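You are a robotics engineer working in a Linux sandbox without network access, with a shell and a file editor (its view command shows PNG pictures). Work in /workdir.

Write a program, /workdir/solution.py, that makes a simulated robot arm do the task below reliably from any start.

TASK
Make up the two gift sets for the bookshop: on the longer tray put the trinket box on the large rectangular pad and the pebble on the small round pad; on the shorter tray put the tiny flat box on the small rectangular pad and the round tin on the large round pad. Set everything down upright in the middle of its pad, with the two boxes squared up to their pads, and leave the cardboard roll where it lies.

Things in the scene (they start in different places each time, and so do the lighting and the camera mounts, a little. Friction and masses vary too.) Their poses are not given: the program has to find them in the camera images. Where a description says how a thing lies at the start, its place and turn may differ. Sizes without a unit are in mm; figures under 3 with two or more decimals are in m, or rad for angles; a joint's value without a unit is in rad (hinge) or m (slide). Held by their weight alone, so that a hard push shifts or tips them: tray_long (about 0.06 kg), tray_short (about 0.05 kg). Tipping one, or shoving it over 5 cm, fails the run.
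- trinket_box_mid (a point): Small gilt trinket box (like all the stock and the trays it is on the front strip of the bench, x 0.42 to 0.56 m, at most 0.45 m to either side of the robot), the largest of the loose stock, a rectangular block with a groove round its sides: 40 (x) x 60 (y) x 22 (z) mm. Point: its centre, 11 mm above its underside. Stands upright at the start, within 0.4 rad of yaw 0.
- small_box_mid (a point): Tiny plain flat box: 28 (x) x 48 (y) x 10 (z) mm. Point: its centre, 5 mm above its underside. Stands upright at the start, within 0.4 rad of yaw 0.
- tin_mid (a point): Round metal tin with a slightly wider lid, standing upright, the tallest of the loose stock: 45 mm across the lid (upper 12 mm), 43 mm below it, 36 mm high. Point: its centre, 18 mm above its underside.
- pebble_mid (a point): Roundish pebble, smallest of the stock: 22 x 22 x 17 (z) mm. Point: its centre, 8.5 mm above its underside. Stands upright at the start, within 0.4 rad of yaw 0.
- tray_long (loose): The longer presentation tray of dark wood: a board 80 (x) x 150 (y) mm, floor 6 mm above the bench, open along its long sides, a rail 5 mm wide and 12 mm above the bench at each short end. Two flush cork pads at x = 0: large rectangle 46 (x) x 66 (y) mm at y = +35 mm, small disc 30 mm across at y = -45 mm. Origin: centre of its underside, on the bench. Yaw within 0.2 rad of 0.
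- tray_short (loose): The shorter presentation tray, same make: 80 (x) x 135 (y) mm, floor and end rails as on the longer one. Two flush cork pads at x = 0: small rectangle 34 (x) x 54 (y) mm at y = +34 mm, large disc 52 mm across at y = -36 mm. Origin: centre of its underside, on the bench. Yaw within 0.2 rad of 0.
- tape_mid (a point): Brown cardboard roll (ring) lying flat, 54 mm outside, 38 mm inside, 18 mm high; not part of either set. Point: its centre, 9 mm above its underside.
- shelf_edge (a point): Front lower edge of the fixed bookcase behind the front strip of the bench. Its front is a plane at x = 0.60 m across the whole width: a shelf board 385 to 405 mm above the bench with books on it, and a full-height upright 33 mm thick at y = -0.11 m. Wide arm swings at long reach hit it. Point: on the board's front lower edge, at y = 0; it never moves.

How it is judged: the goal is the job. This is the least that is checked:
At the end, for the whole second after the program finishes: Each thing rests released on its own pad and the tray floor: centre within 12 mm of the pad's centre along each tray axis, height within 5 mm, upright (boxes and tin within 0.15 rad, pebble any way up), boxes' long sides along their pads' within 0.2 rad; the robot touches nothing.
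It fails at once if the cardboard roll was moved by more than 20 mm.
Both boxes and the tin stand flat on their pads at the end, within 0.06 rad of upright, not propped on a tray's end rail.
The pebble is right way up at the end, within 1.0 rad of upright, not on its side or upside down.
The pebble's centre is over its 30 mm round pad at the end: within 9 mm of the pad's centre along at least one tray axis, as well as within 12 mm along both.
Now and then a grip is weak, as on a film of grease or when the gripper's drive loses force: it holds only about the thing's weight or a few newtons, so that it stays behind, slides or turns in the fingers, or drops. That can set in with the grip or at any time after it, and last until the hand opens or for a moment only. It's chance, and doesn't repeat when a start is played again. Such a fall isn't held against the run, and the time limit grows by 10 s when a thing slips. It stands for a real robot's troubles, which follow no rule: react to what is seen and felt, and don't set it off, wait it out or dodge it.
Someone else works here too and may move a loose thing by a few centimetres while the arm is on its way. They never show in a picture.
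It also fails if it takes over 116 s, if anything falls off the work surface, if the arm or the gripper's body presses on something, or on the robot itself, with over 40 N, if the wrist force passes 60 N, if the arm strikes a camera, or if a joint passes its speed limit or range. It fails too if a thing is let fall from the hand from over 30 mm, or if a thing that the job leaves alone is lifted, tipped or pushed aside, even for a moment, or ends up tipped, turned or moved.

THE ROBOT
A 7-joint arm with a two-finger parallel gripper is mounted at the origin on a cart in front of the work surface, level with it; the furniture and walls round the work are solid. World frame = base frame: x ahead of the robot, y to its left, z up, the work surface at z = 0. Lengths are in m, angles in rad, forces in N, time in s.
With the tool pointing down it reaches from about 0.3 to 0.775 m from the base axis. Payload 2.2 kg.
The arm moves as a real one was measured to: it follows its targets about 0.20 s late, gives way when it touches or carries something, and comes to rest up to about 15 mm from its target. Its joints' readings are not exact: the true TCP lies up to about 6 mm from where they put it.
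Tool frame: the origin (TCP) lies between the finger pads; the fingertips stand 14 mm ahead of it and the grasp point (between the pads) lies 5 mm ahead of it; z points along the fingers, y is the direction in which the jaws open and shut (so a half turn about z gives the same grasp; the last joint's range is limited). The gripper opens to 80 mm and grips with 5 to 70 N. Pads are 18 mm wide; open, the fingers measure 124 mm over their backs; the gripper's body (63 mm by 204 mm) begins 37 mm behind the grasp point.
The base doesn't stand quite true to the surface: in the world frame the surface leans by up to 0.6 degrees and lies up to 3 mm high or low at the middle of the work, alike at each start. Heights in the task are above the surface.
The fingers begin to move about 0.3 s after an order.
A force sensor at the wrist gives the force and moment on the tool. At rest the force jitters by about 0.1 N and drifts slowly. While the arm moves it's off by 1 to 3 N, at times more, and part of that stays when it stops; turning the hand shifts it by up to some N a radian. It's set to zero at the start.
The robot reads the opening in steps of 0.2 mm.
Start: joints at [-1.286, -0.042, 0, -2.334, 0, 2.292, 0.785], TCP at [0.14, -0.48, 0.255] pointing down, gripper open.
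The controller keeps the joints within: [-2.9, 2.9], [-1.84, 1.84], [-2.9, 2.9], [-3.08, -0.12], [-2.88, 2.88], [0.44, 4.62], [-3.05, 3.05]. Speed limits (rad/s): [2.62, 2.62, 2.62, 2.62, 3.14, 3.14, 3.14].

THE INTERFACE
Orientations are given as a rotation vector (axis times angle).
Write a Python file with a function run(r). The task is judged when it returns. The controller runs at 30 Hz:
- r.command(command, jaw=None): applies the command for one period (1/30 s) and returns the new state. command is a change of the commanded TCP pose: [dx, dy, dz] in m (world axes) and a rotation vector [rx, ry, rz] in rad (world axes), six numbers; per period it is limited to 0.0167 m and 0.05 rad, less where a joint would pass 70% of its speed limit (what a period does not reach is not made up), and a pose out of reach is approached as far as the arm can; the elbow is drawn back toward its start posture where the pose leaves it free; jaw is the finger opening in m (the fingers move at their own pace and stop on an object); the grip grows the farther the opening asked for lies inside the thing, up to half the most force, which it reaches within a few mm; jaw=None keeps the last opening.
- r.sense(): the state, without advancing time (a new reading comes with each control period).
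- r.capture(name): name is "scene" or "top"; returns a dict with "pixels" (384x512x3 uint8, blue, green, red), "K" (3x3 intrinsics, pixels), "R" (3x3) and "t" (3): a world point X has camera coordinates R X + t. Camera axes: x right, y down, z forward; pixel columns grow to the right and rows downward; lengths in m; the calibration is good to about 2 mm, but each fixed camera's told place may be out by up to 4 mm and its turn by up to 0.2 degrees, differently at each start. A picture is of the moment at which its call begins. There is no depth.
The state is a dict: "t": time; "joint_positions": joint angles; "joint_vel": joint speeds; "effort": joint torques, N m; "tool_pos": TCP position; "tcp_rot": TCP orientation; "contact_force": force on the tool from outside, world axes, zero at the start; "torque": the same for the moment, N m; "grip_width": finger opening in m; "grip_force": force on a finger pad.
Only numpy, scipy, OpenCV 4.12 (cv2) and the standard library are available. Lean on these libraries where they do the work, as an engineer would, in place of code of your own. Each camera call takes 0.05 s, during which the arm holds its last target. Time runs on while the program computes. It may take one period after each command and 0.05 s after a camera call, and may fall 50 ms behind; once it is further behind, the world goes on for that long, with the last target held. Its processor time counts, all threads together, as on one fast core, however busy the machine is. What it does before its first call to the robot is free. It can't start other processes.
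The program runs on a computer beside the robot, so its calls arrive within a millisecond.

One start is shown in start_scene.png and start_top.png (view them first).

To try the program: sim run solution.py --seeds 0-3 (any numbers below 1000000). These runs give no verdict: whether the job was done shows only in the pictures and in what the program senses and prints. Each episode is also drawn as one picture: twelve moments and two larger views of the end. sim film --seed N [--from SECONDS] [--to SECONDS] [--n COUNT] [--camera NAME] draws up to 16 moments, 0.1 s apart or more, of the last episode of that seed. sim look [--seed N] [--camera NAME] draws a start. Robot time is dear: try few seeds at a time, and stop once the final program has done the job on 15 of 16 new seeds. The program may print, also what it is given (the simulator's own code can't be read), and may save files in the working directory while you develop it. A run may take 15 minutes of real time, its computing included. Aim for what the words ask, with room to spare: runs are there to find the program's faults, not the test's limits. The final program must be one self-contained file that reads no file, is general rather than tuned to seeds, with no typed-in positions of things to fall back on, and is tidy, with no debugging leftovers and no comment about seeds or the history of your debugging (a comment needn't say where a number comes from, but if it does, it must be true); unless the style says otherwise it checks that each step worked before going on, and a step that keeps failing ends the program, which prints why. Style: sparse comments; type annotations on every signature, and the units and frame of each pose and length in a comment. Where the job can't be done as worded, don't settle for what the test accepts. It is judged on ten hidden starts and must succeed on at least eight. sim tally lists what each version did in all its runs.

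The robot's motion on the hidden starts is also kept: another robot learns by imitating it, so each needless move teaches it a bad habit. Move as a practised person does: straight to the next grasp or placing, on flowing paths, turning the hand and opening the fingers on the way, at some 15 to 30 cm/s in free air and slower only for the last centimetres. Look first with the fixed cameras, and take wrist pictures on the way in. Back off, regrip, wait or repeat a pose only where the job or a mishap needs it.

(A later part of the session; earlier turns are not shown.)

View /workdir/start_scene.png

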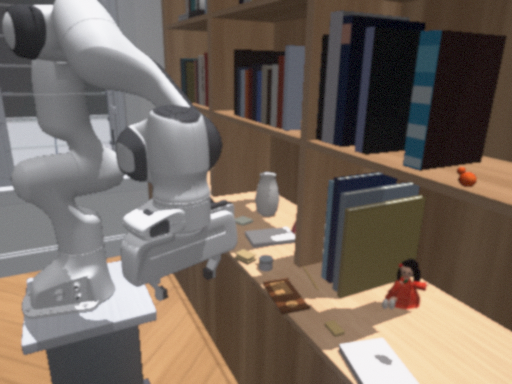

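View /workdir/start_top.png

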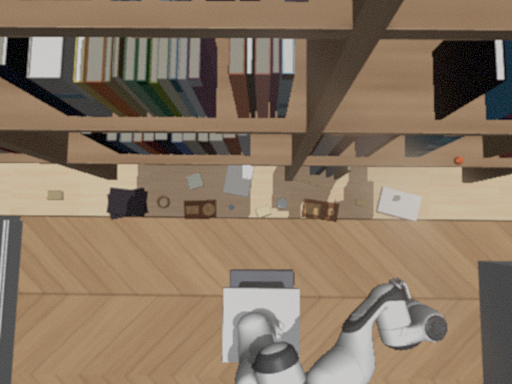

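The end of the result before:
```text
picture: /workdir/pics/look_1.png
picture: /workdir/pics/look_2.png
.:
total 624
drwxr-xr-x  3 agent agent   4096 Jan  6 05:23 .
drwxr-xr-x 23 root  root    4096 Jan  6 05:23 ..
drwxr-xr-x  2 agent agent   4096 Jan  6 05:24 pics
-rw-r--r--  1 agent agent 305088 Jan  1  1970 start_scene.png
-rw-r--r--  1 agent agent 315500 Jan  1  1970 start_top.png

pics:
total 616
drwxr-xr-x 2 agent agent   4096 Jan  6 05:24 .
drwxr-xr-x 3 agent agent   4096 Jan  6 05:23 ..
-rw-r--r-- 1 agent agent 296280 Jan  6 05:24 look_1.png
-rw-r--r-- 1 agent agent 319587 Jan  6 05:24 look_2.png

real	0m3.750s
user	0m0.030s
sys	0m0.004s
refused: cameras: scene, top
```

```bash
cd /workdir; mkdir -p data dev; cat > dev/cap.py <<'E'
import numpy as np, pickle, time, os
def run(r):
    s=r.sense()
    d={'s':s,'top':[r.capture('top') for _ in range(6)],'scene':[r.capture('scene') for _ in range(6)]}
    n=len(os.listdir('/workdir/data'))
    pickle.dump(d,open(f'/workdir/data/cap_{time.time():.3f}.pkl','wb'))
    np.set_printoptions(precision=4,suppress=True)
    print(s)
    for c in('top','scene'):
        a=d[c][0];print(c,a['K'],a['R'],-a['R'].T@a['t'])
E
sim run dev/cap.py --seeds 0-1; ls data pics
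```

```text
seed 0: ran (1.9 s)
  peaks (forces smoothed over 0.04 s; joint_speed as a share of its limit): {'wrist_N': 0.09, 'joint_speed': 0.0}
  printed:
    {'t': 0.0, 'joint_positions': array([-1.2861, -0.0424,  0.0003, -2.3339, -0.    ,  2.2923,  0.7854]), 'joint_vel': array([-0.0021, -0.0012, -0.0018, -0.0003,  0.0008,  0.0037,  0.0003]), 'effort': array([ -0.264 , -26.3488,  -0.2803,  20.6759,   0.4712,   2.2556,
             0.015 ]), 'tool_pos': array([ 0.1406, -0.48  ,  0.2553]), 'tcp_rot': array([ 2.5139, -1.8832,  0.001 ]), 'contact_force': array([0., 0., 0.]), 'torque': array([-0.0014, -0.0009, -0.0021]), 'grip_force': 0.0, 'grip_width': 0.080556}
    top [[364.3819   0.     260.1003]
     [  0.     364.3819 192.7857]
     [  0.       0.       1.    ]] [[ 0.0041 -1.     -0.0043]
     [-0.993  -0.0035 -0.1181]
     [ 0.1181  0.0048 -0.993 ]] [0.3883 0.0099 1.5321]
    scene [[393.3072   0.     264.1876]
     [  0.     393.3072 192.6765]
     [  0.       0.       1.    ]] [[ 0.8886 -0.4579 -0.0261]
     [-0.157  -0.2502 -0.9554]
     [ 0.4309  0.8531 -0.2942]] [-0.011  -1.064   0.5897]
seed 1: ran (1.9 s)
  peaks (forces smoothed over 0.04 s; joint_speed as a share of its limit): {'wrist_N': 0.09, 'joint_speed': 0.0}
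  printed:
    {'t': 0.0, 'joint_positions': array([-1.2861, -0.0424,  0.0002, -2.3339,  0.    ,  2.2923,  0.7854]), 'joint_vel': array([-0.0018, -0.0004,  0.0024,  0.0016,  0.0011,  0.002 ,  0.0009]), 'effort': array([ -0.2608, -26.3248,  -0.2687,  20.7044,   0.4925,   2.2648,
             0.0147]), 'tool_pos': array([ 0.1406, -0.48  ,  0.2553]), 'tcp_rot': array([ 2.5139, -1.8832,  0.0011]), 'contact_force': array([0., 0., 0.]), 'torque': array([ 0.0021, -0.0048,  0.0014]), 'grip_force': 0.0, 'grip_width': 0.080556}
    top [[364.3819   0.     260.1003]
     [  0.     364.3819 192.7857]
     [  0.       0.       1.    ]] [[-0.0193 -0.9998 -0.0003]
     [-0.9954  0.0193 -0.0935]
     [ 0.0934 -0.0015 -0.9956]] [ 0.3905 -0.0015  1.5291]
    scene [[393.3072   0.     264.1876]
     [  0.     393.3072 192.6765]
     [  0.       0.       1.    ]] [[ 0.8872 -0.4613  0.0008]
     [-0.1369 -0.265  -0.9545]
     [ 0.4405  0.8467 -0.2983]] [ 0.0042 -1.0462  0.5945]
2 run
data:
cap_1799213071.118.pkl
cap_1799213071.542.pkl

pics:
look_1.png
look_2.png
```

```bash
cd /workdir; sed -i '/print/d;/for c in/d' dev/cap.py; sim run dev/cap.py --seeds 2-15 | grep -c ran; cat > dev/util.py <<'E'
import numpy as np, cv2, pickle, glob
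def load(): return [pickle.load(open(f,'rb')) for f in sorted(glob.glob('/workdir/data/cap_*.pkl'))]
def avg(fr): return np.mean([f['pixels'] for f in fr],0).astype(np.float32)
def ortho(im,c,z=0.0,res=0.0007,x0=0.38,x1=0.64,y0=-0.55,y1=0.55):
    xs=np.arange(x1,x0,-res);ys=np.arange(y1,y0,-res)
    X,Y=np.meshgrid(xs,ys,indexing='ij')
    P=np.stack([X,Y,np.full_like(X,z)],-1)@c['R'].T+c['t']
    u=P@c['K'].T;u=(u[...,:2]/u[...,2:]).astype(np.float32)
    return cv2.remap(im,u[...,0],u[...,1],cv2.INTER_CUBIC)
E
python3 -c "
import sys;sys.path.insert(0,'dev')
from util import *
D=load()
for k in range(4):
  cv2.imwrite(f'/tmp/o{k}.png',np.vstack([ortho(avg(d['top']),d['top'][0]) for d in D[4*k:4*k+4]]))
cv2.imwrite(f'/tmp/s.png',np.vstack([np.hstack([cv2.resize(avg(d['scene'])[170:384,170:430],None,fx=2,fy=2,interpolation=cv2.INTER_CUBIC) for d in D[4*k:4*k+4]]) for k in range(4)]))
print(np.std([f['pixels'] for f in D[0]['top']],0,ddof=1).mean())
"
```

View /tmp/o0.png

View /tmp/o1.png

View /tmp/o2.png

View /tmp/o3.png

View /tmp/s.png

```text
14
2.4177551488619806
[ WARN:0@0.222] global loadsave.cpp:1063 imwrite_ Unsupported depth image for selected encoder is fallbacked to CV_8U.
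```

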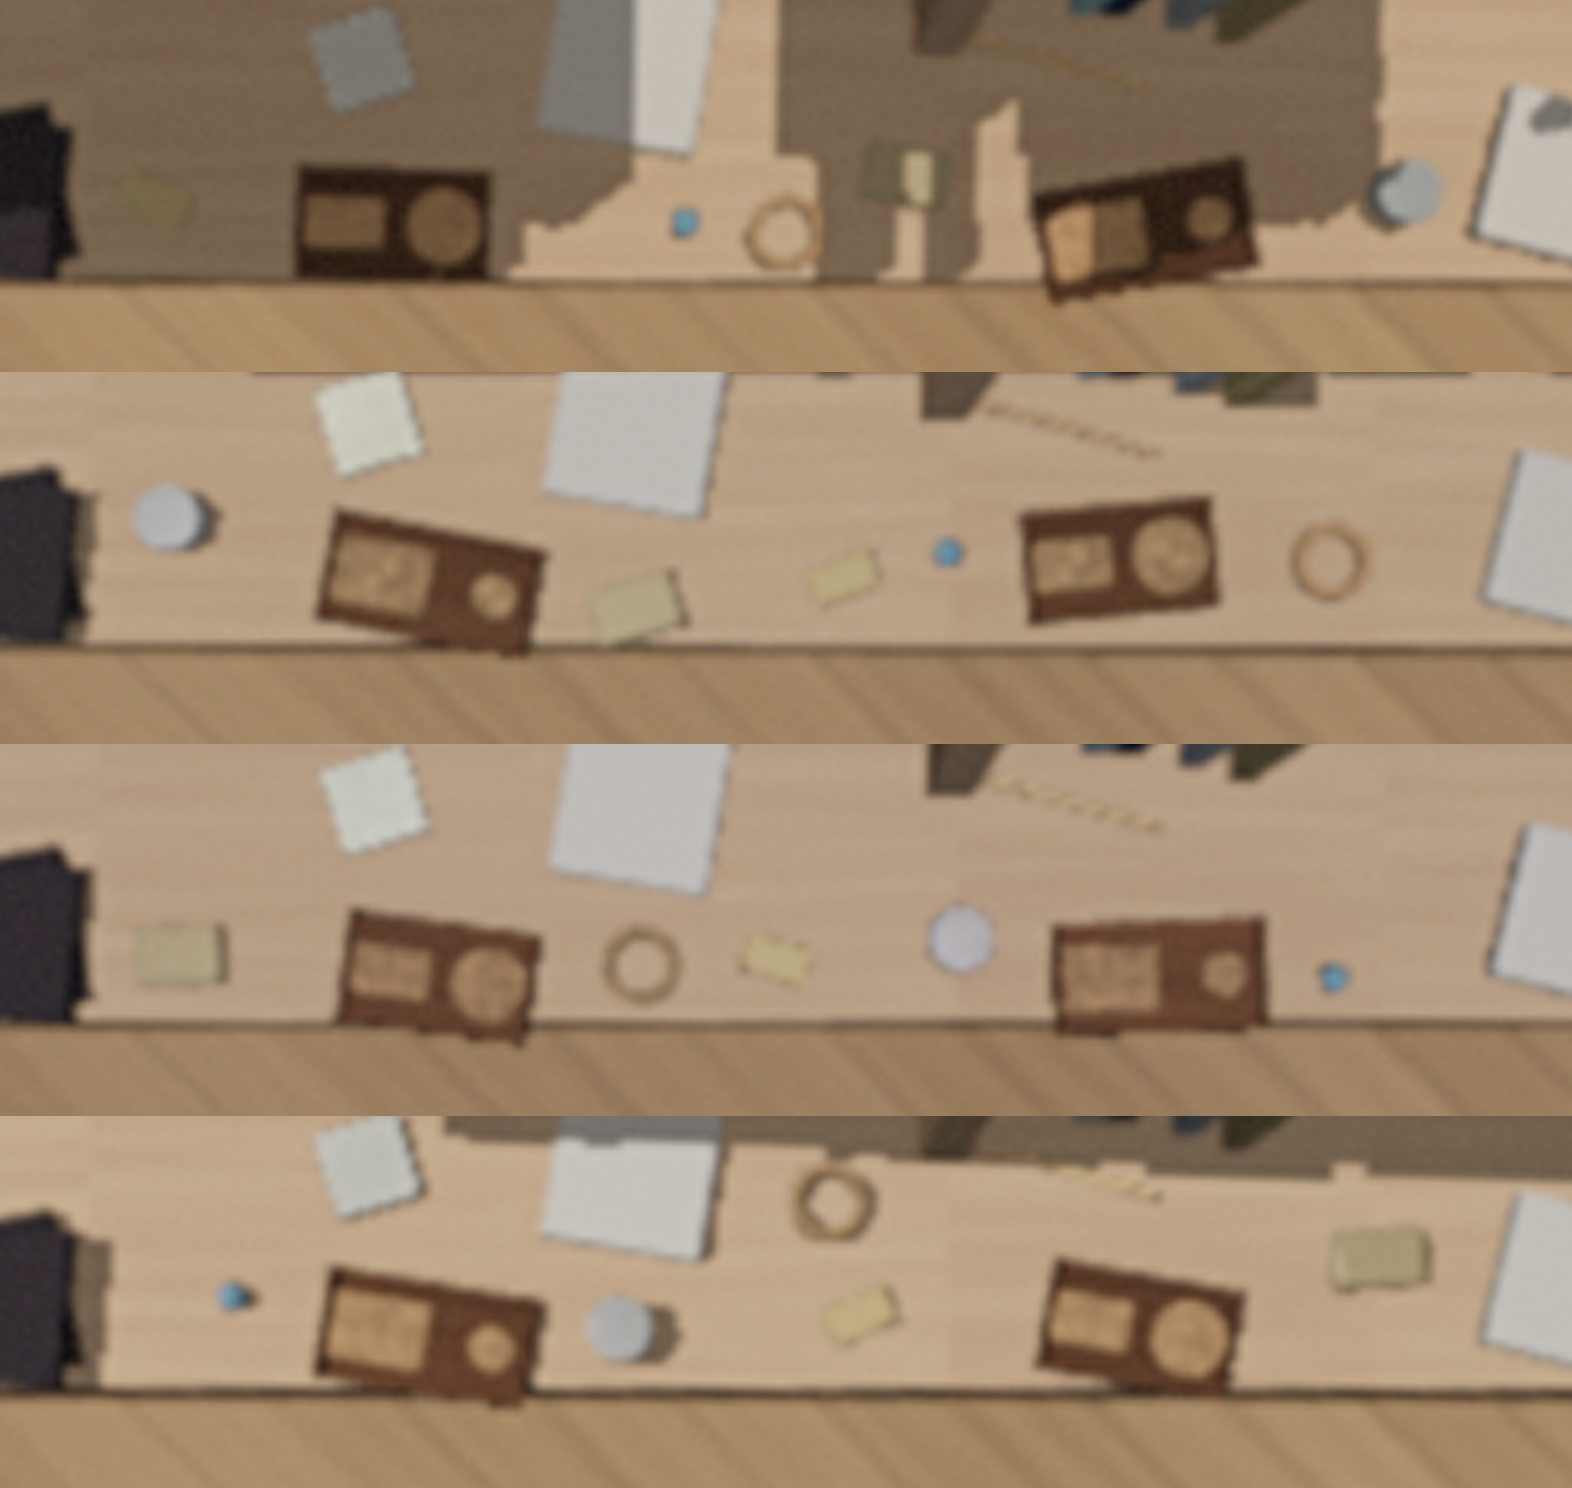

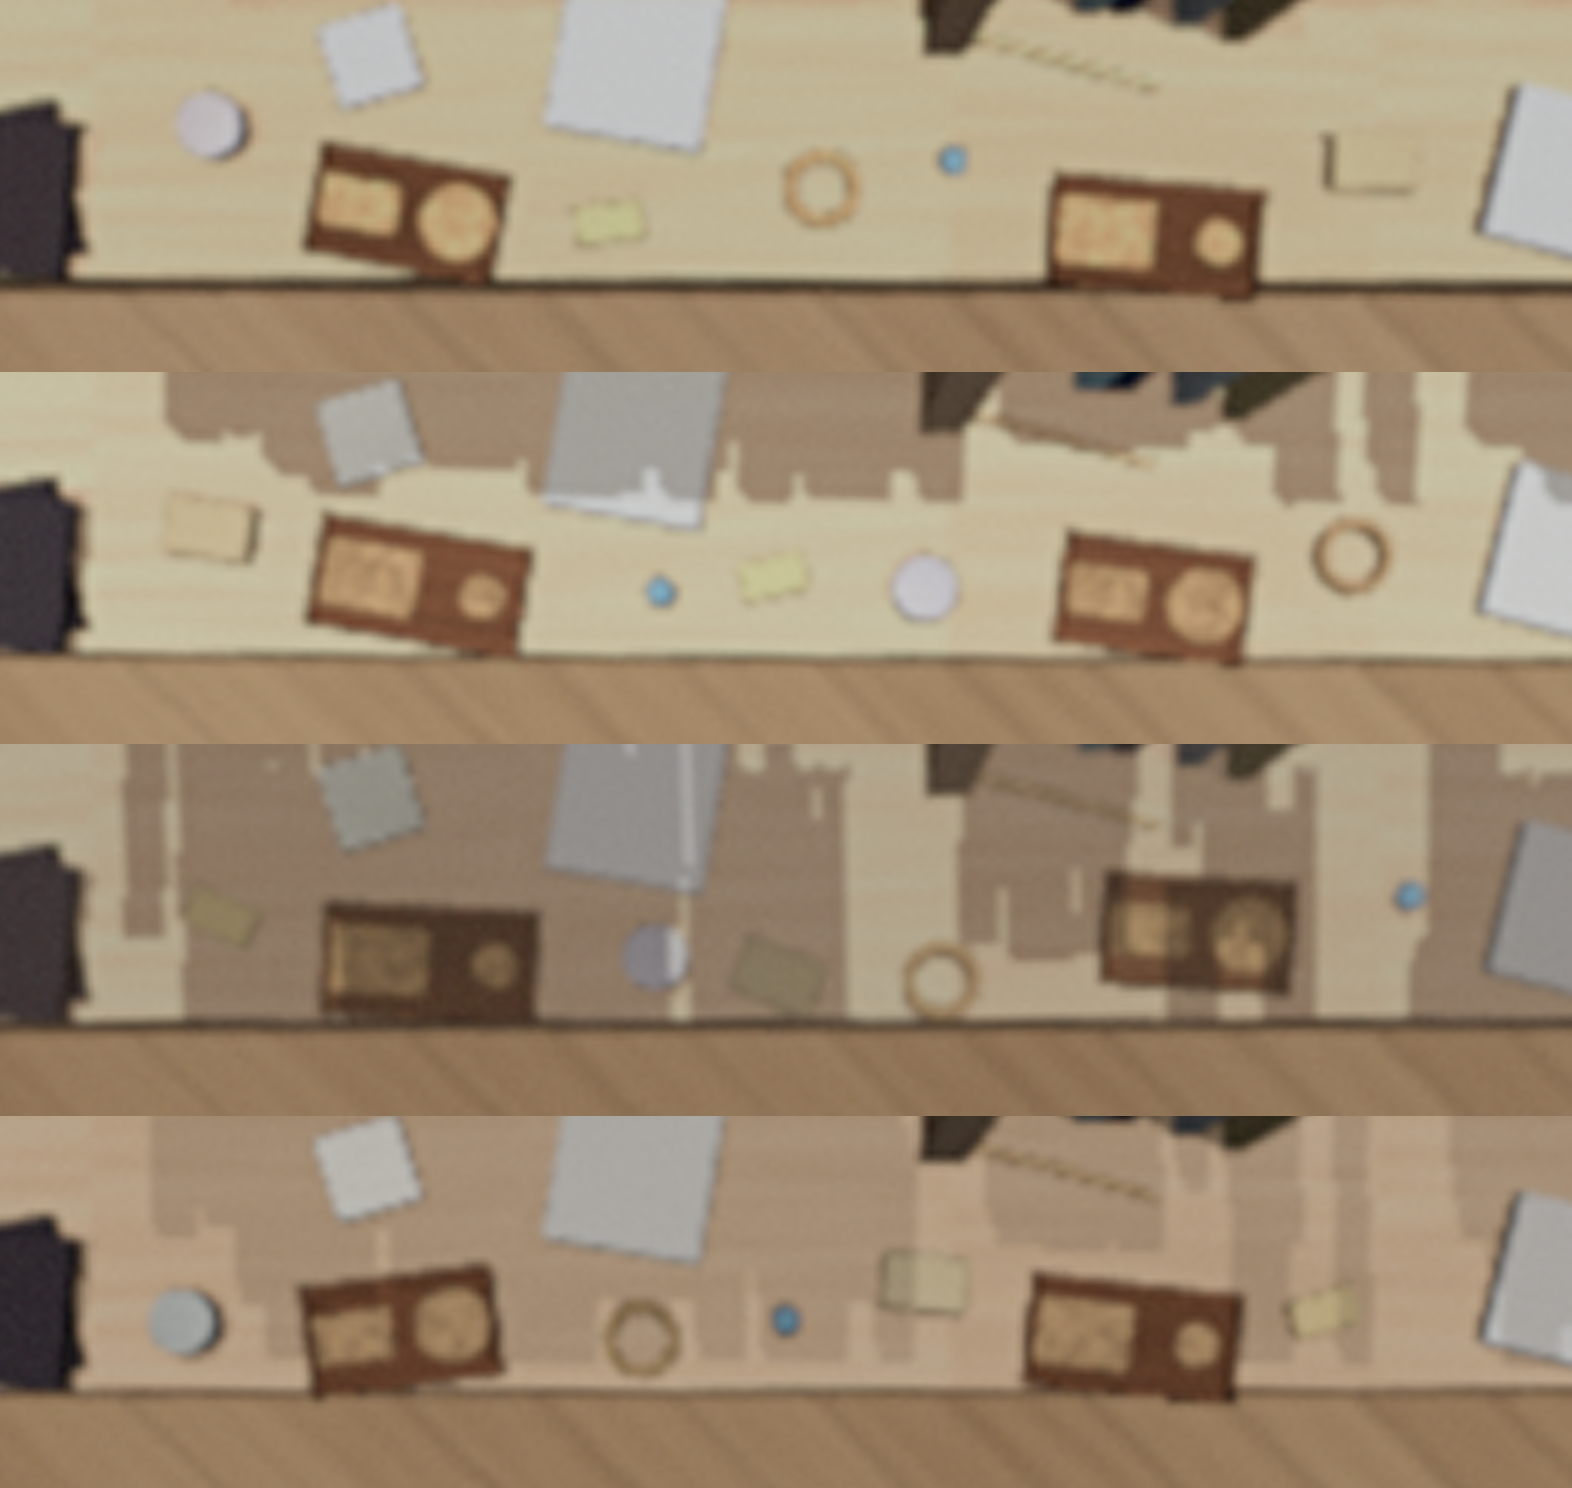

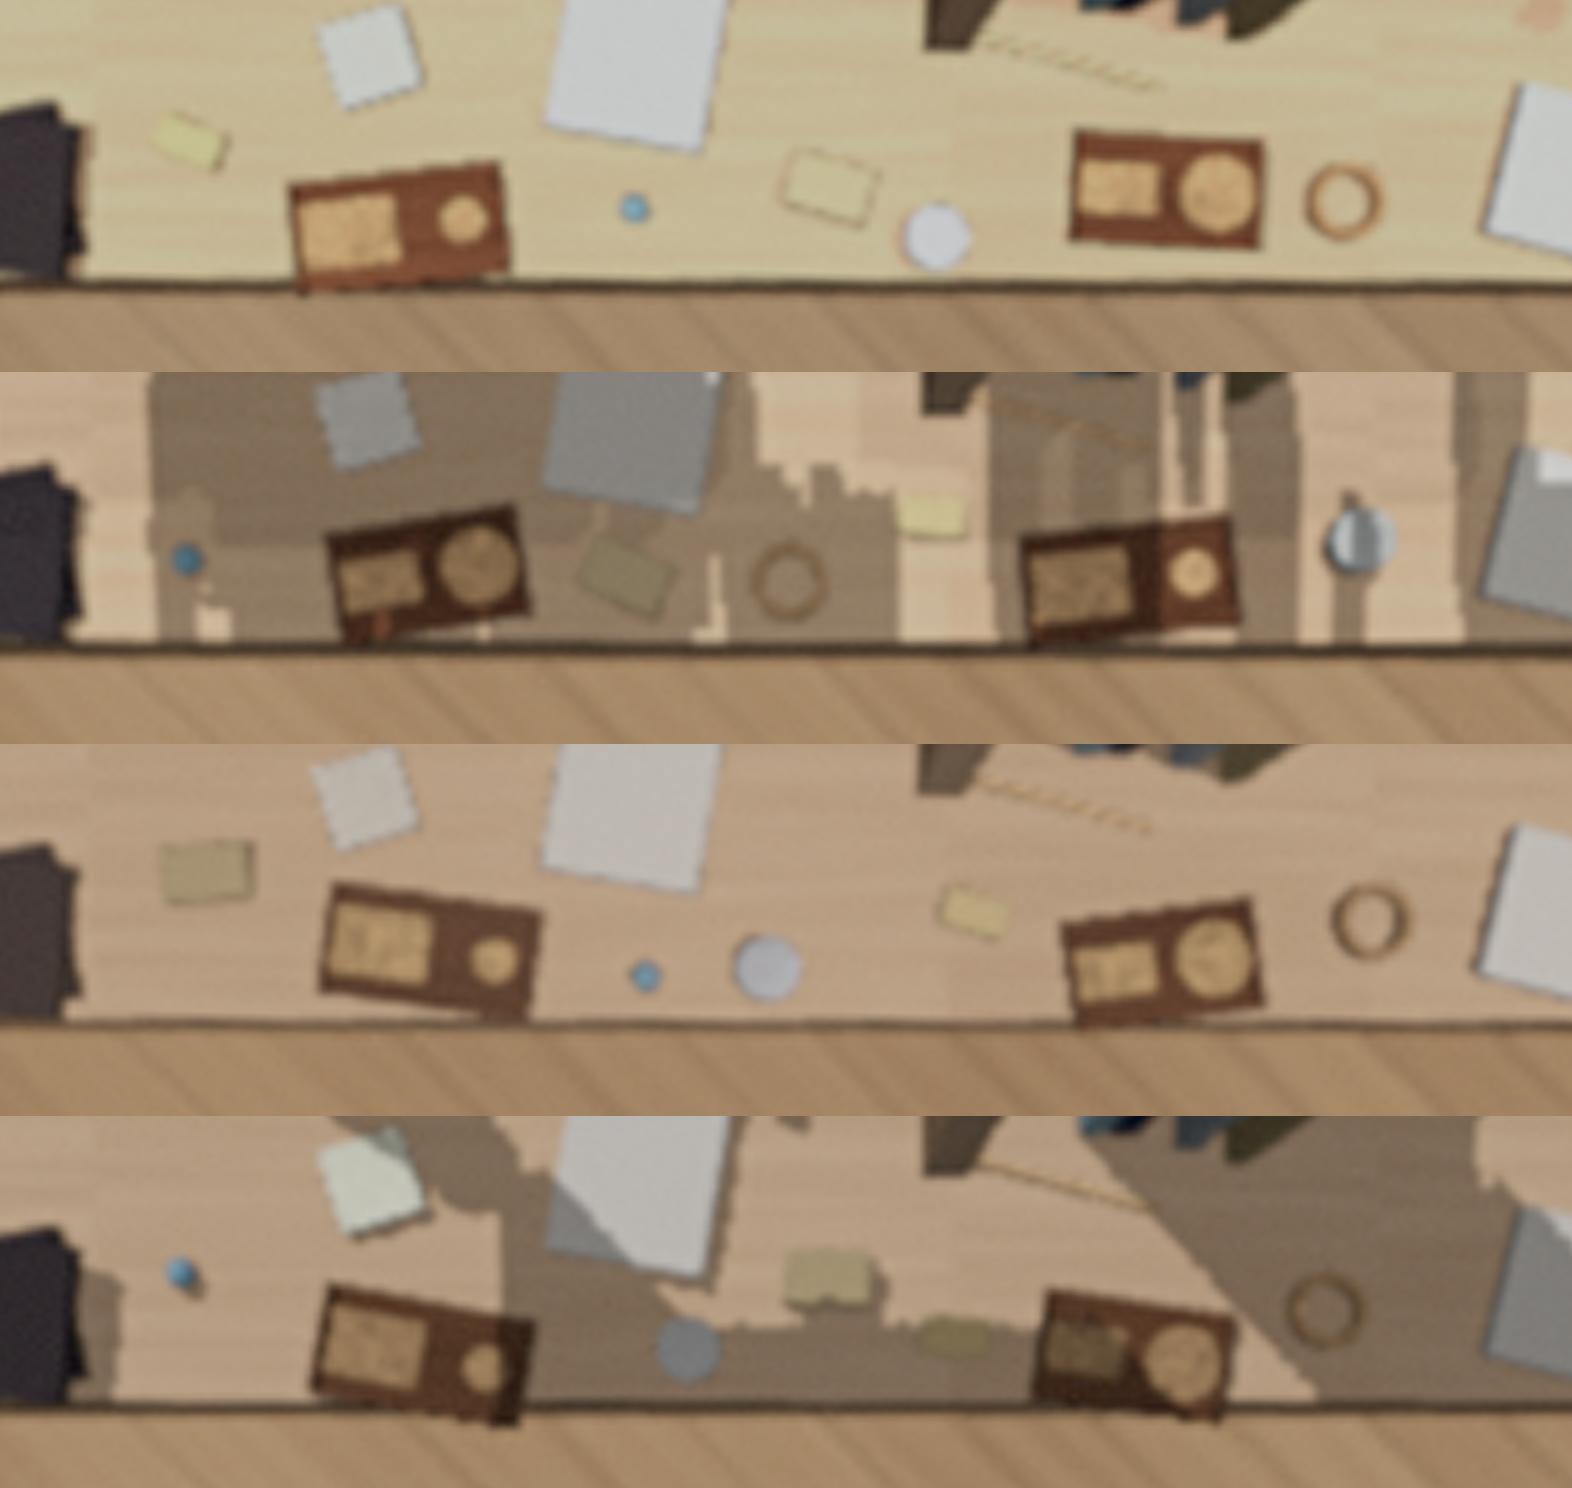

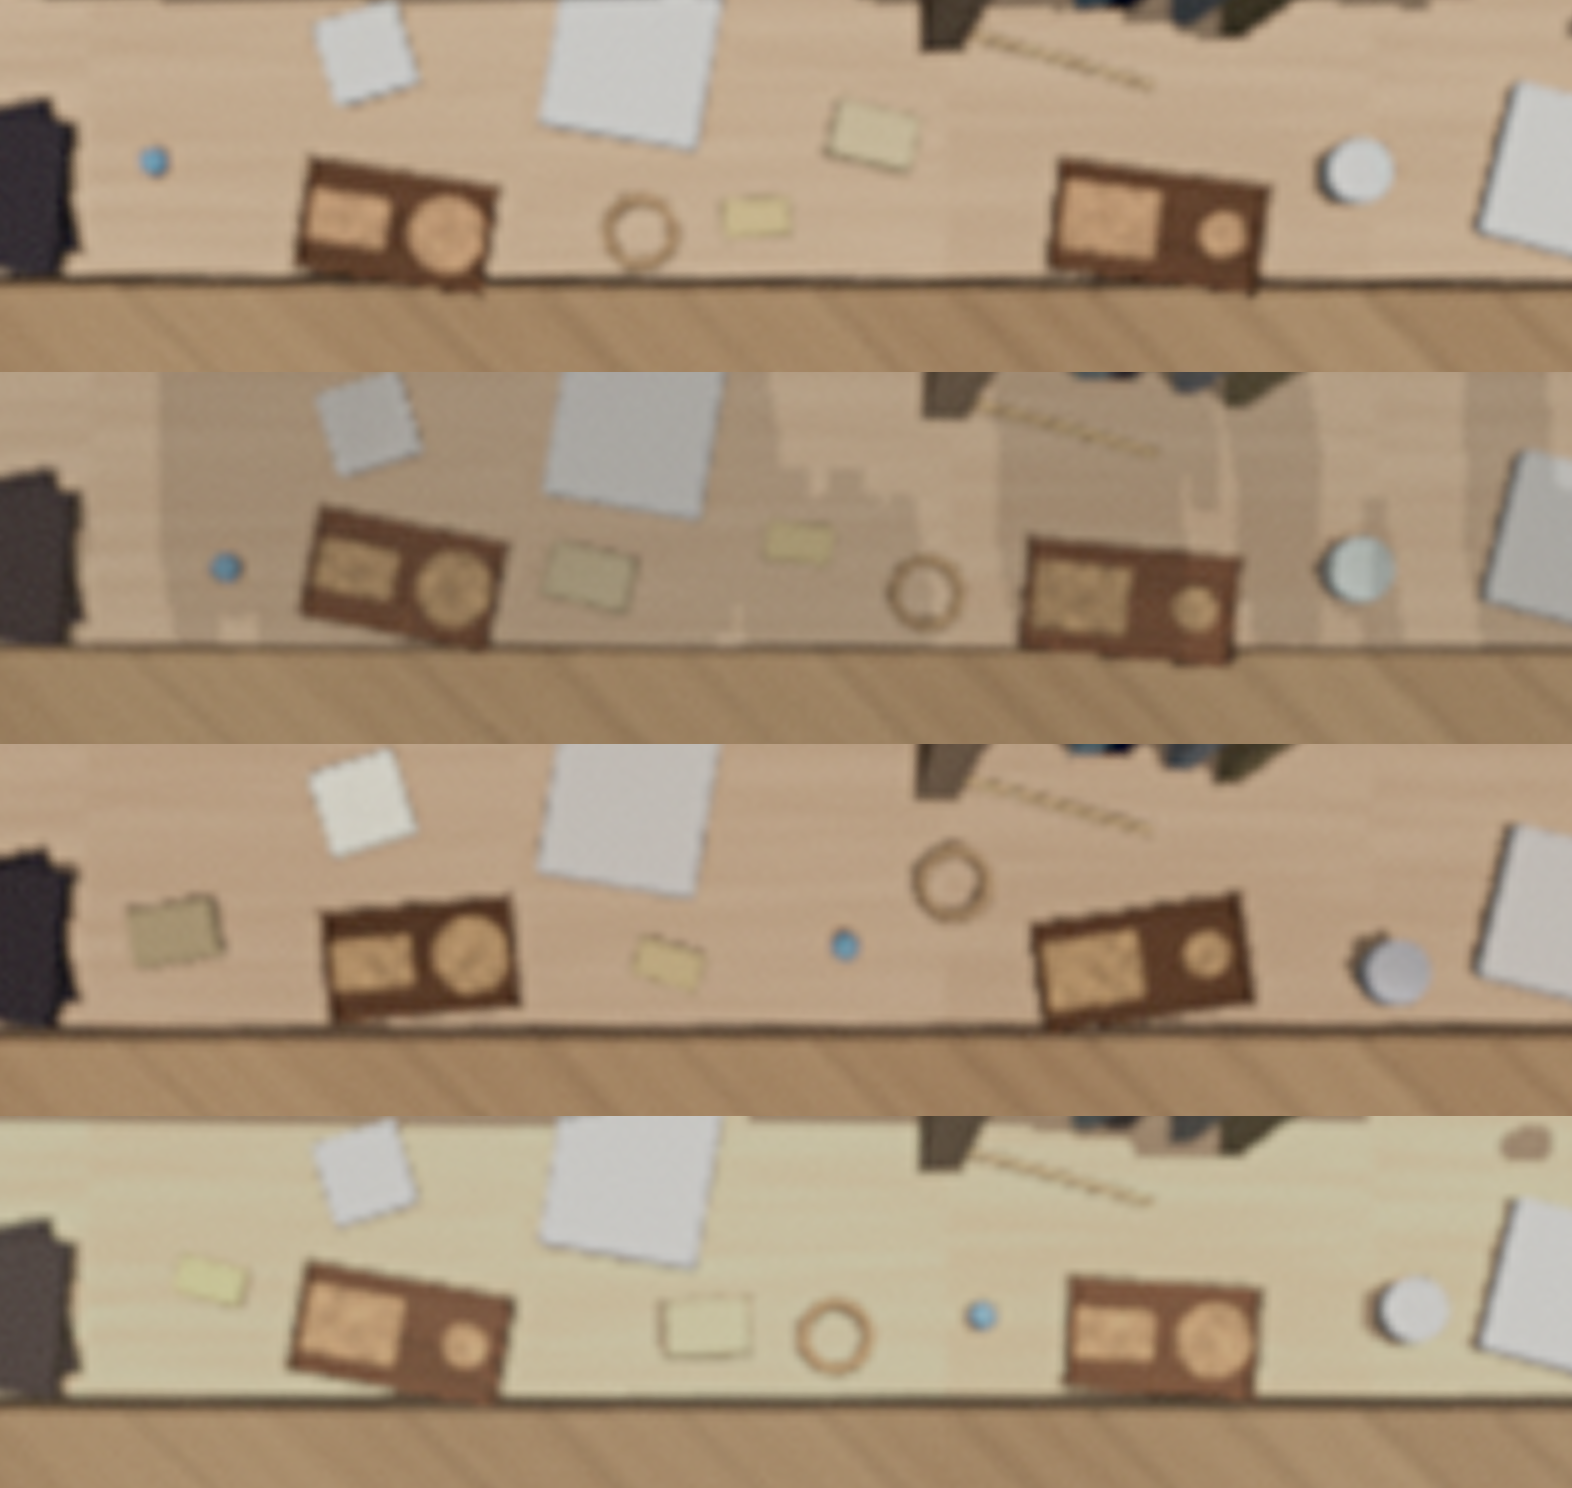

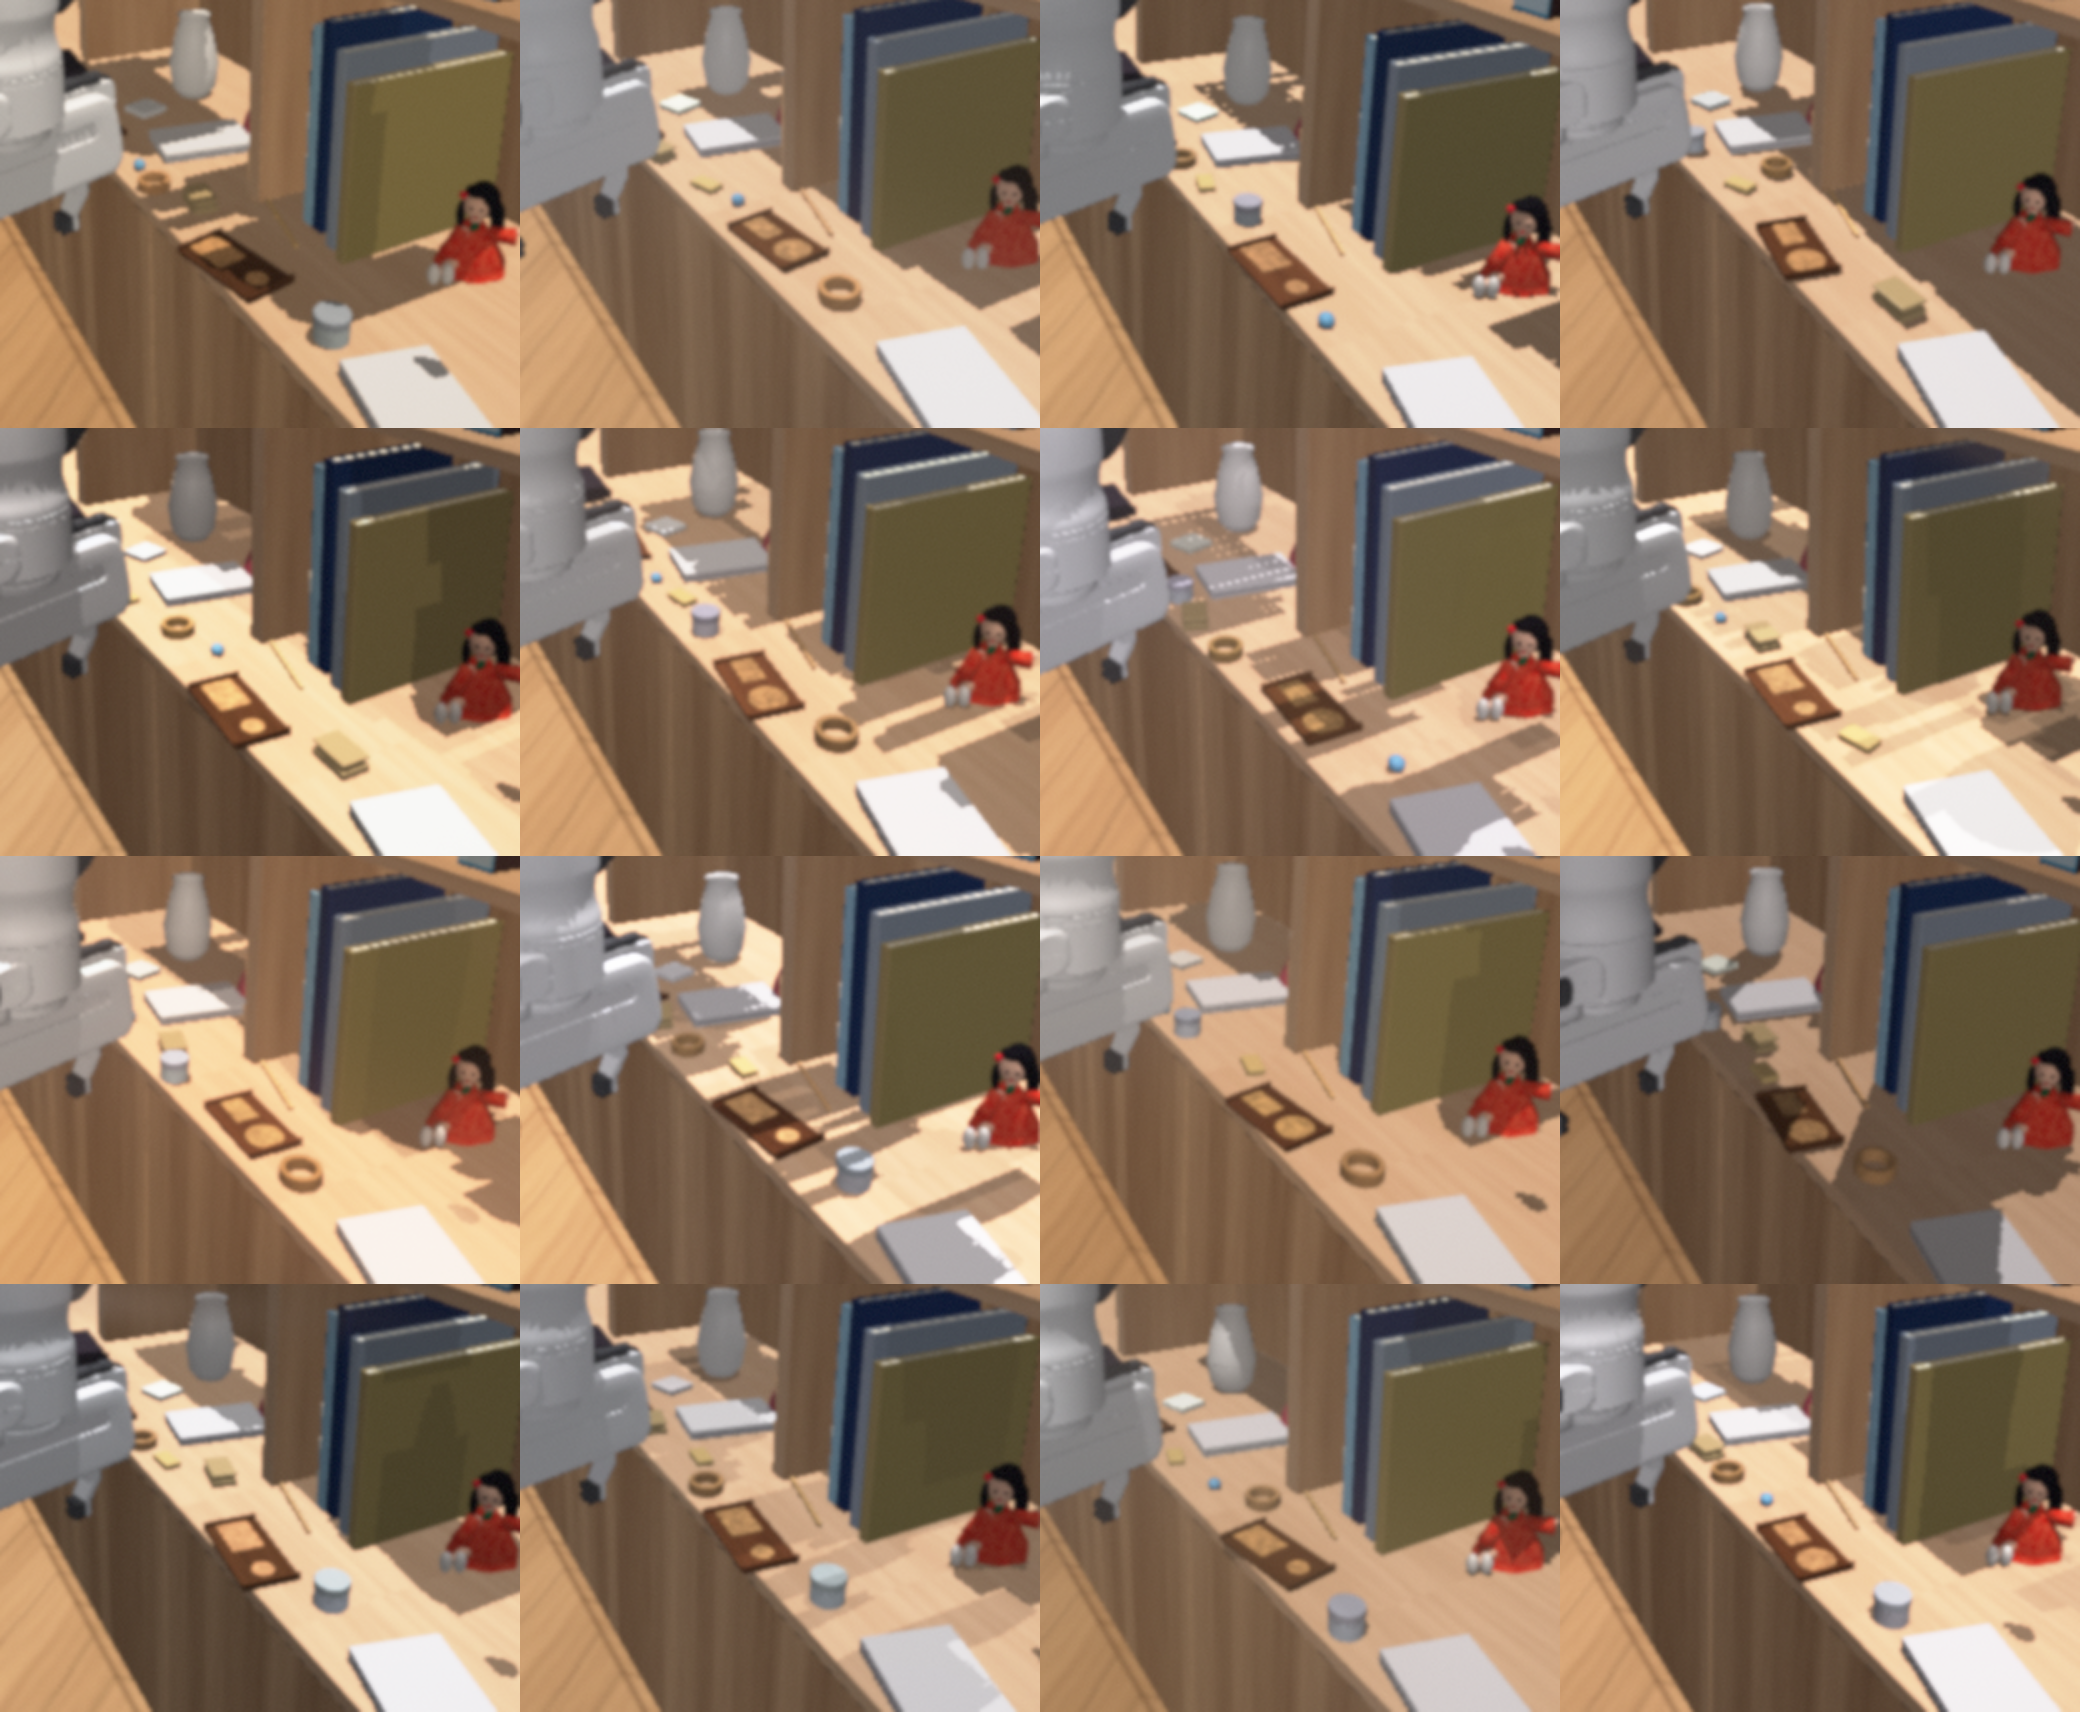

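```bash
cd /workdir; cat > dev/f.py <<'E'
import sys;sys.path.insert(0,'dev')
from util import *
D=load()
rows=[]
for d in D:
  o=ortho(avg(d['top'][:4]),d['top'][0],res=0.0015,x0=0.42,x1=0.59,y0=-0.48,y1=0.48)
  l=np.log(o+8)
  a=l[...,1]-l[...,2]; b=l[...,0]-l[...,1]
  rows.append(np.hstack([o,cv2.merge([128+(a-np.median(a))*900]*3),cv2.merge([128+(b-np.median(b))*900]*3)]))
  print(np.percentile(o.reshape(-1,3),[50,99],axis=0).round().tolist(), d['top'][0]['pixels'].reshape(-1,3).max(0))
cv2.imwrite('/tmp/f.png',np.clip(np.vstack(rows),0,255).astype(np.uint8))
E
python3 dev/f.py
```

View /tmp/f.png

```text
[[78.0, 100.0, 120.0], [179.0, 189.0, 195.0]] [199 208 212]
[[130.0, 157.0, 181.0], [182.0, 187.0, 190.0]] [208 212 214]
[[130.0, 155.0, 180.0], [185.0, 188.0, 192.0]] [206 208 210]
[[135.0, 164.0, 190.0], [188.0, 195.0, 199.0]] [210 213 215]
[[146.0, 177.0, 192.0], [195.0, 195.0, 195.0]] [200 202 200]
[[153.0, 182.0, 194.0], [196.0, 195.0, 201.0]] [205 206 205]
[[99.0, 121.0, 142.0], [144.0, 168.0, 180.0]] [183 186 186]
[[116.0, 141.0, 164.0], [164.0, 169.0, 185.0]] [188 191 191]
[[147.0, 181.0, 197.0], [202.0, 201.0, 201.0]] [207 206 205]
[[97.0, 120.0, 141.0], [154.0, 183.0, 203.0]] [205 208 208]
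[[128.0, 155.0, 182.0], [178.0, 184.0, 191.0]] [203 205 208]
[[89.0, 115.0, 133.0], [179.0, 183.0, 187.0]] [200 204 205]
[[141.0, 168.0, 192.0], [197.0, 200.0, 201.0]] [202 206 205]
[[115.0, 139.0, 161.0], [163.0, 168.0, 182.0]] [209 212 208]
[[130.0, 157.0, 184.0], [183.0, 188.0, 193.0]] [208 213 216]
[[155.0, 185.0, 198.0], [196.0, 199.0, 202.0]] [203 205 206]
```

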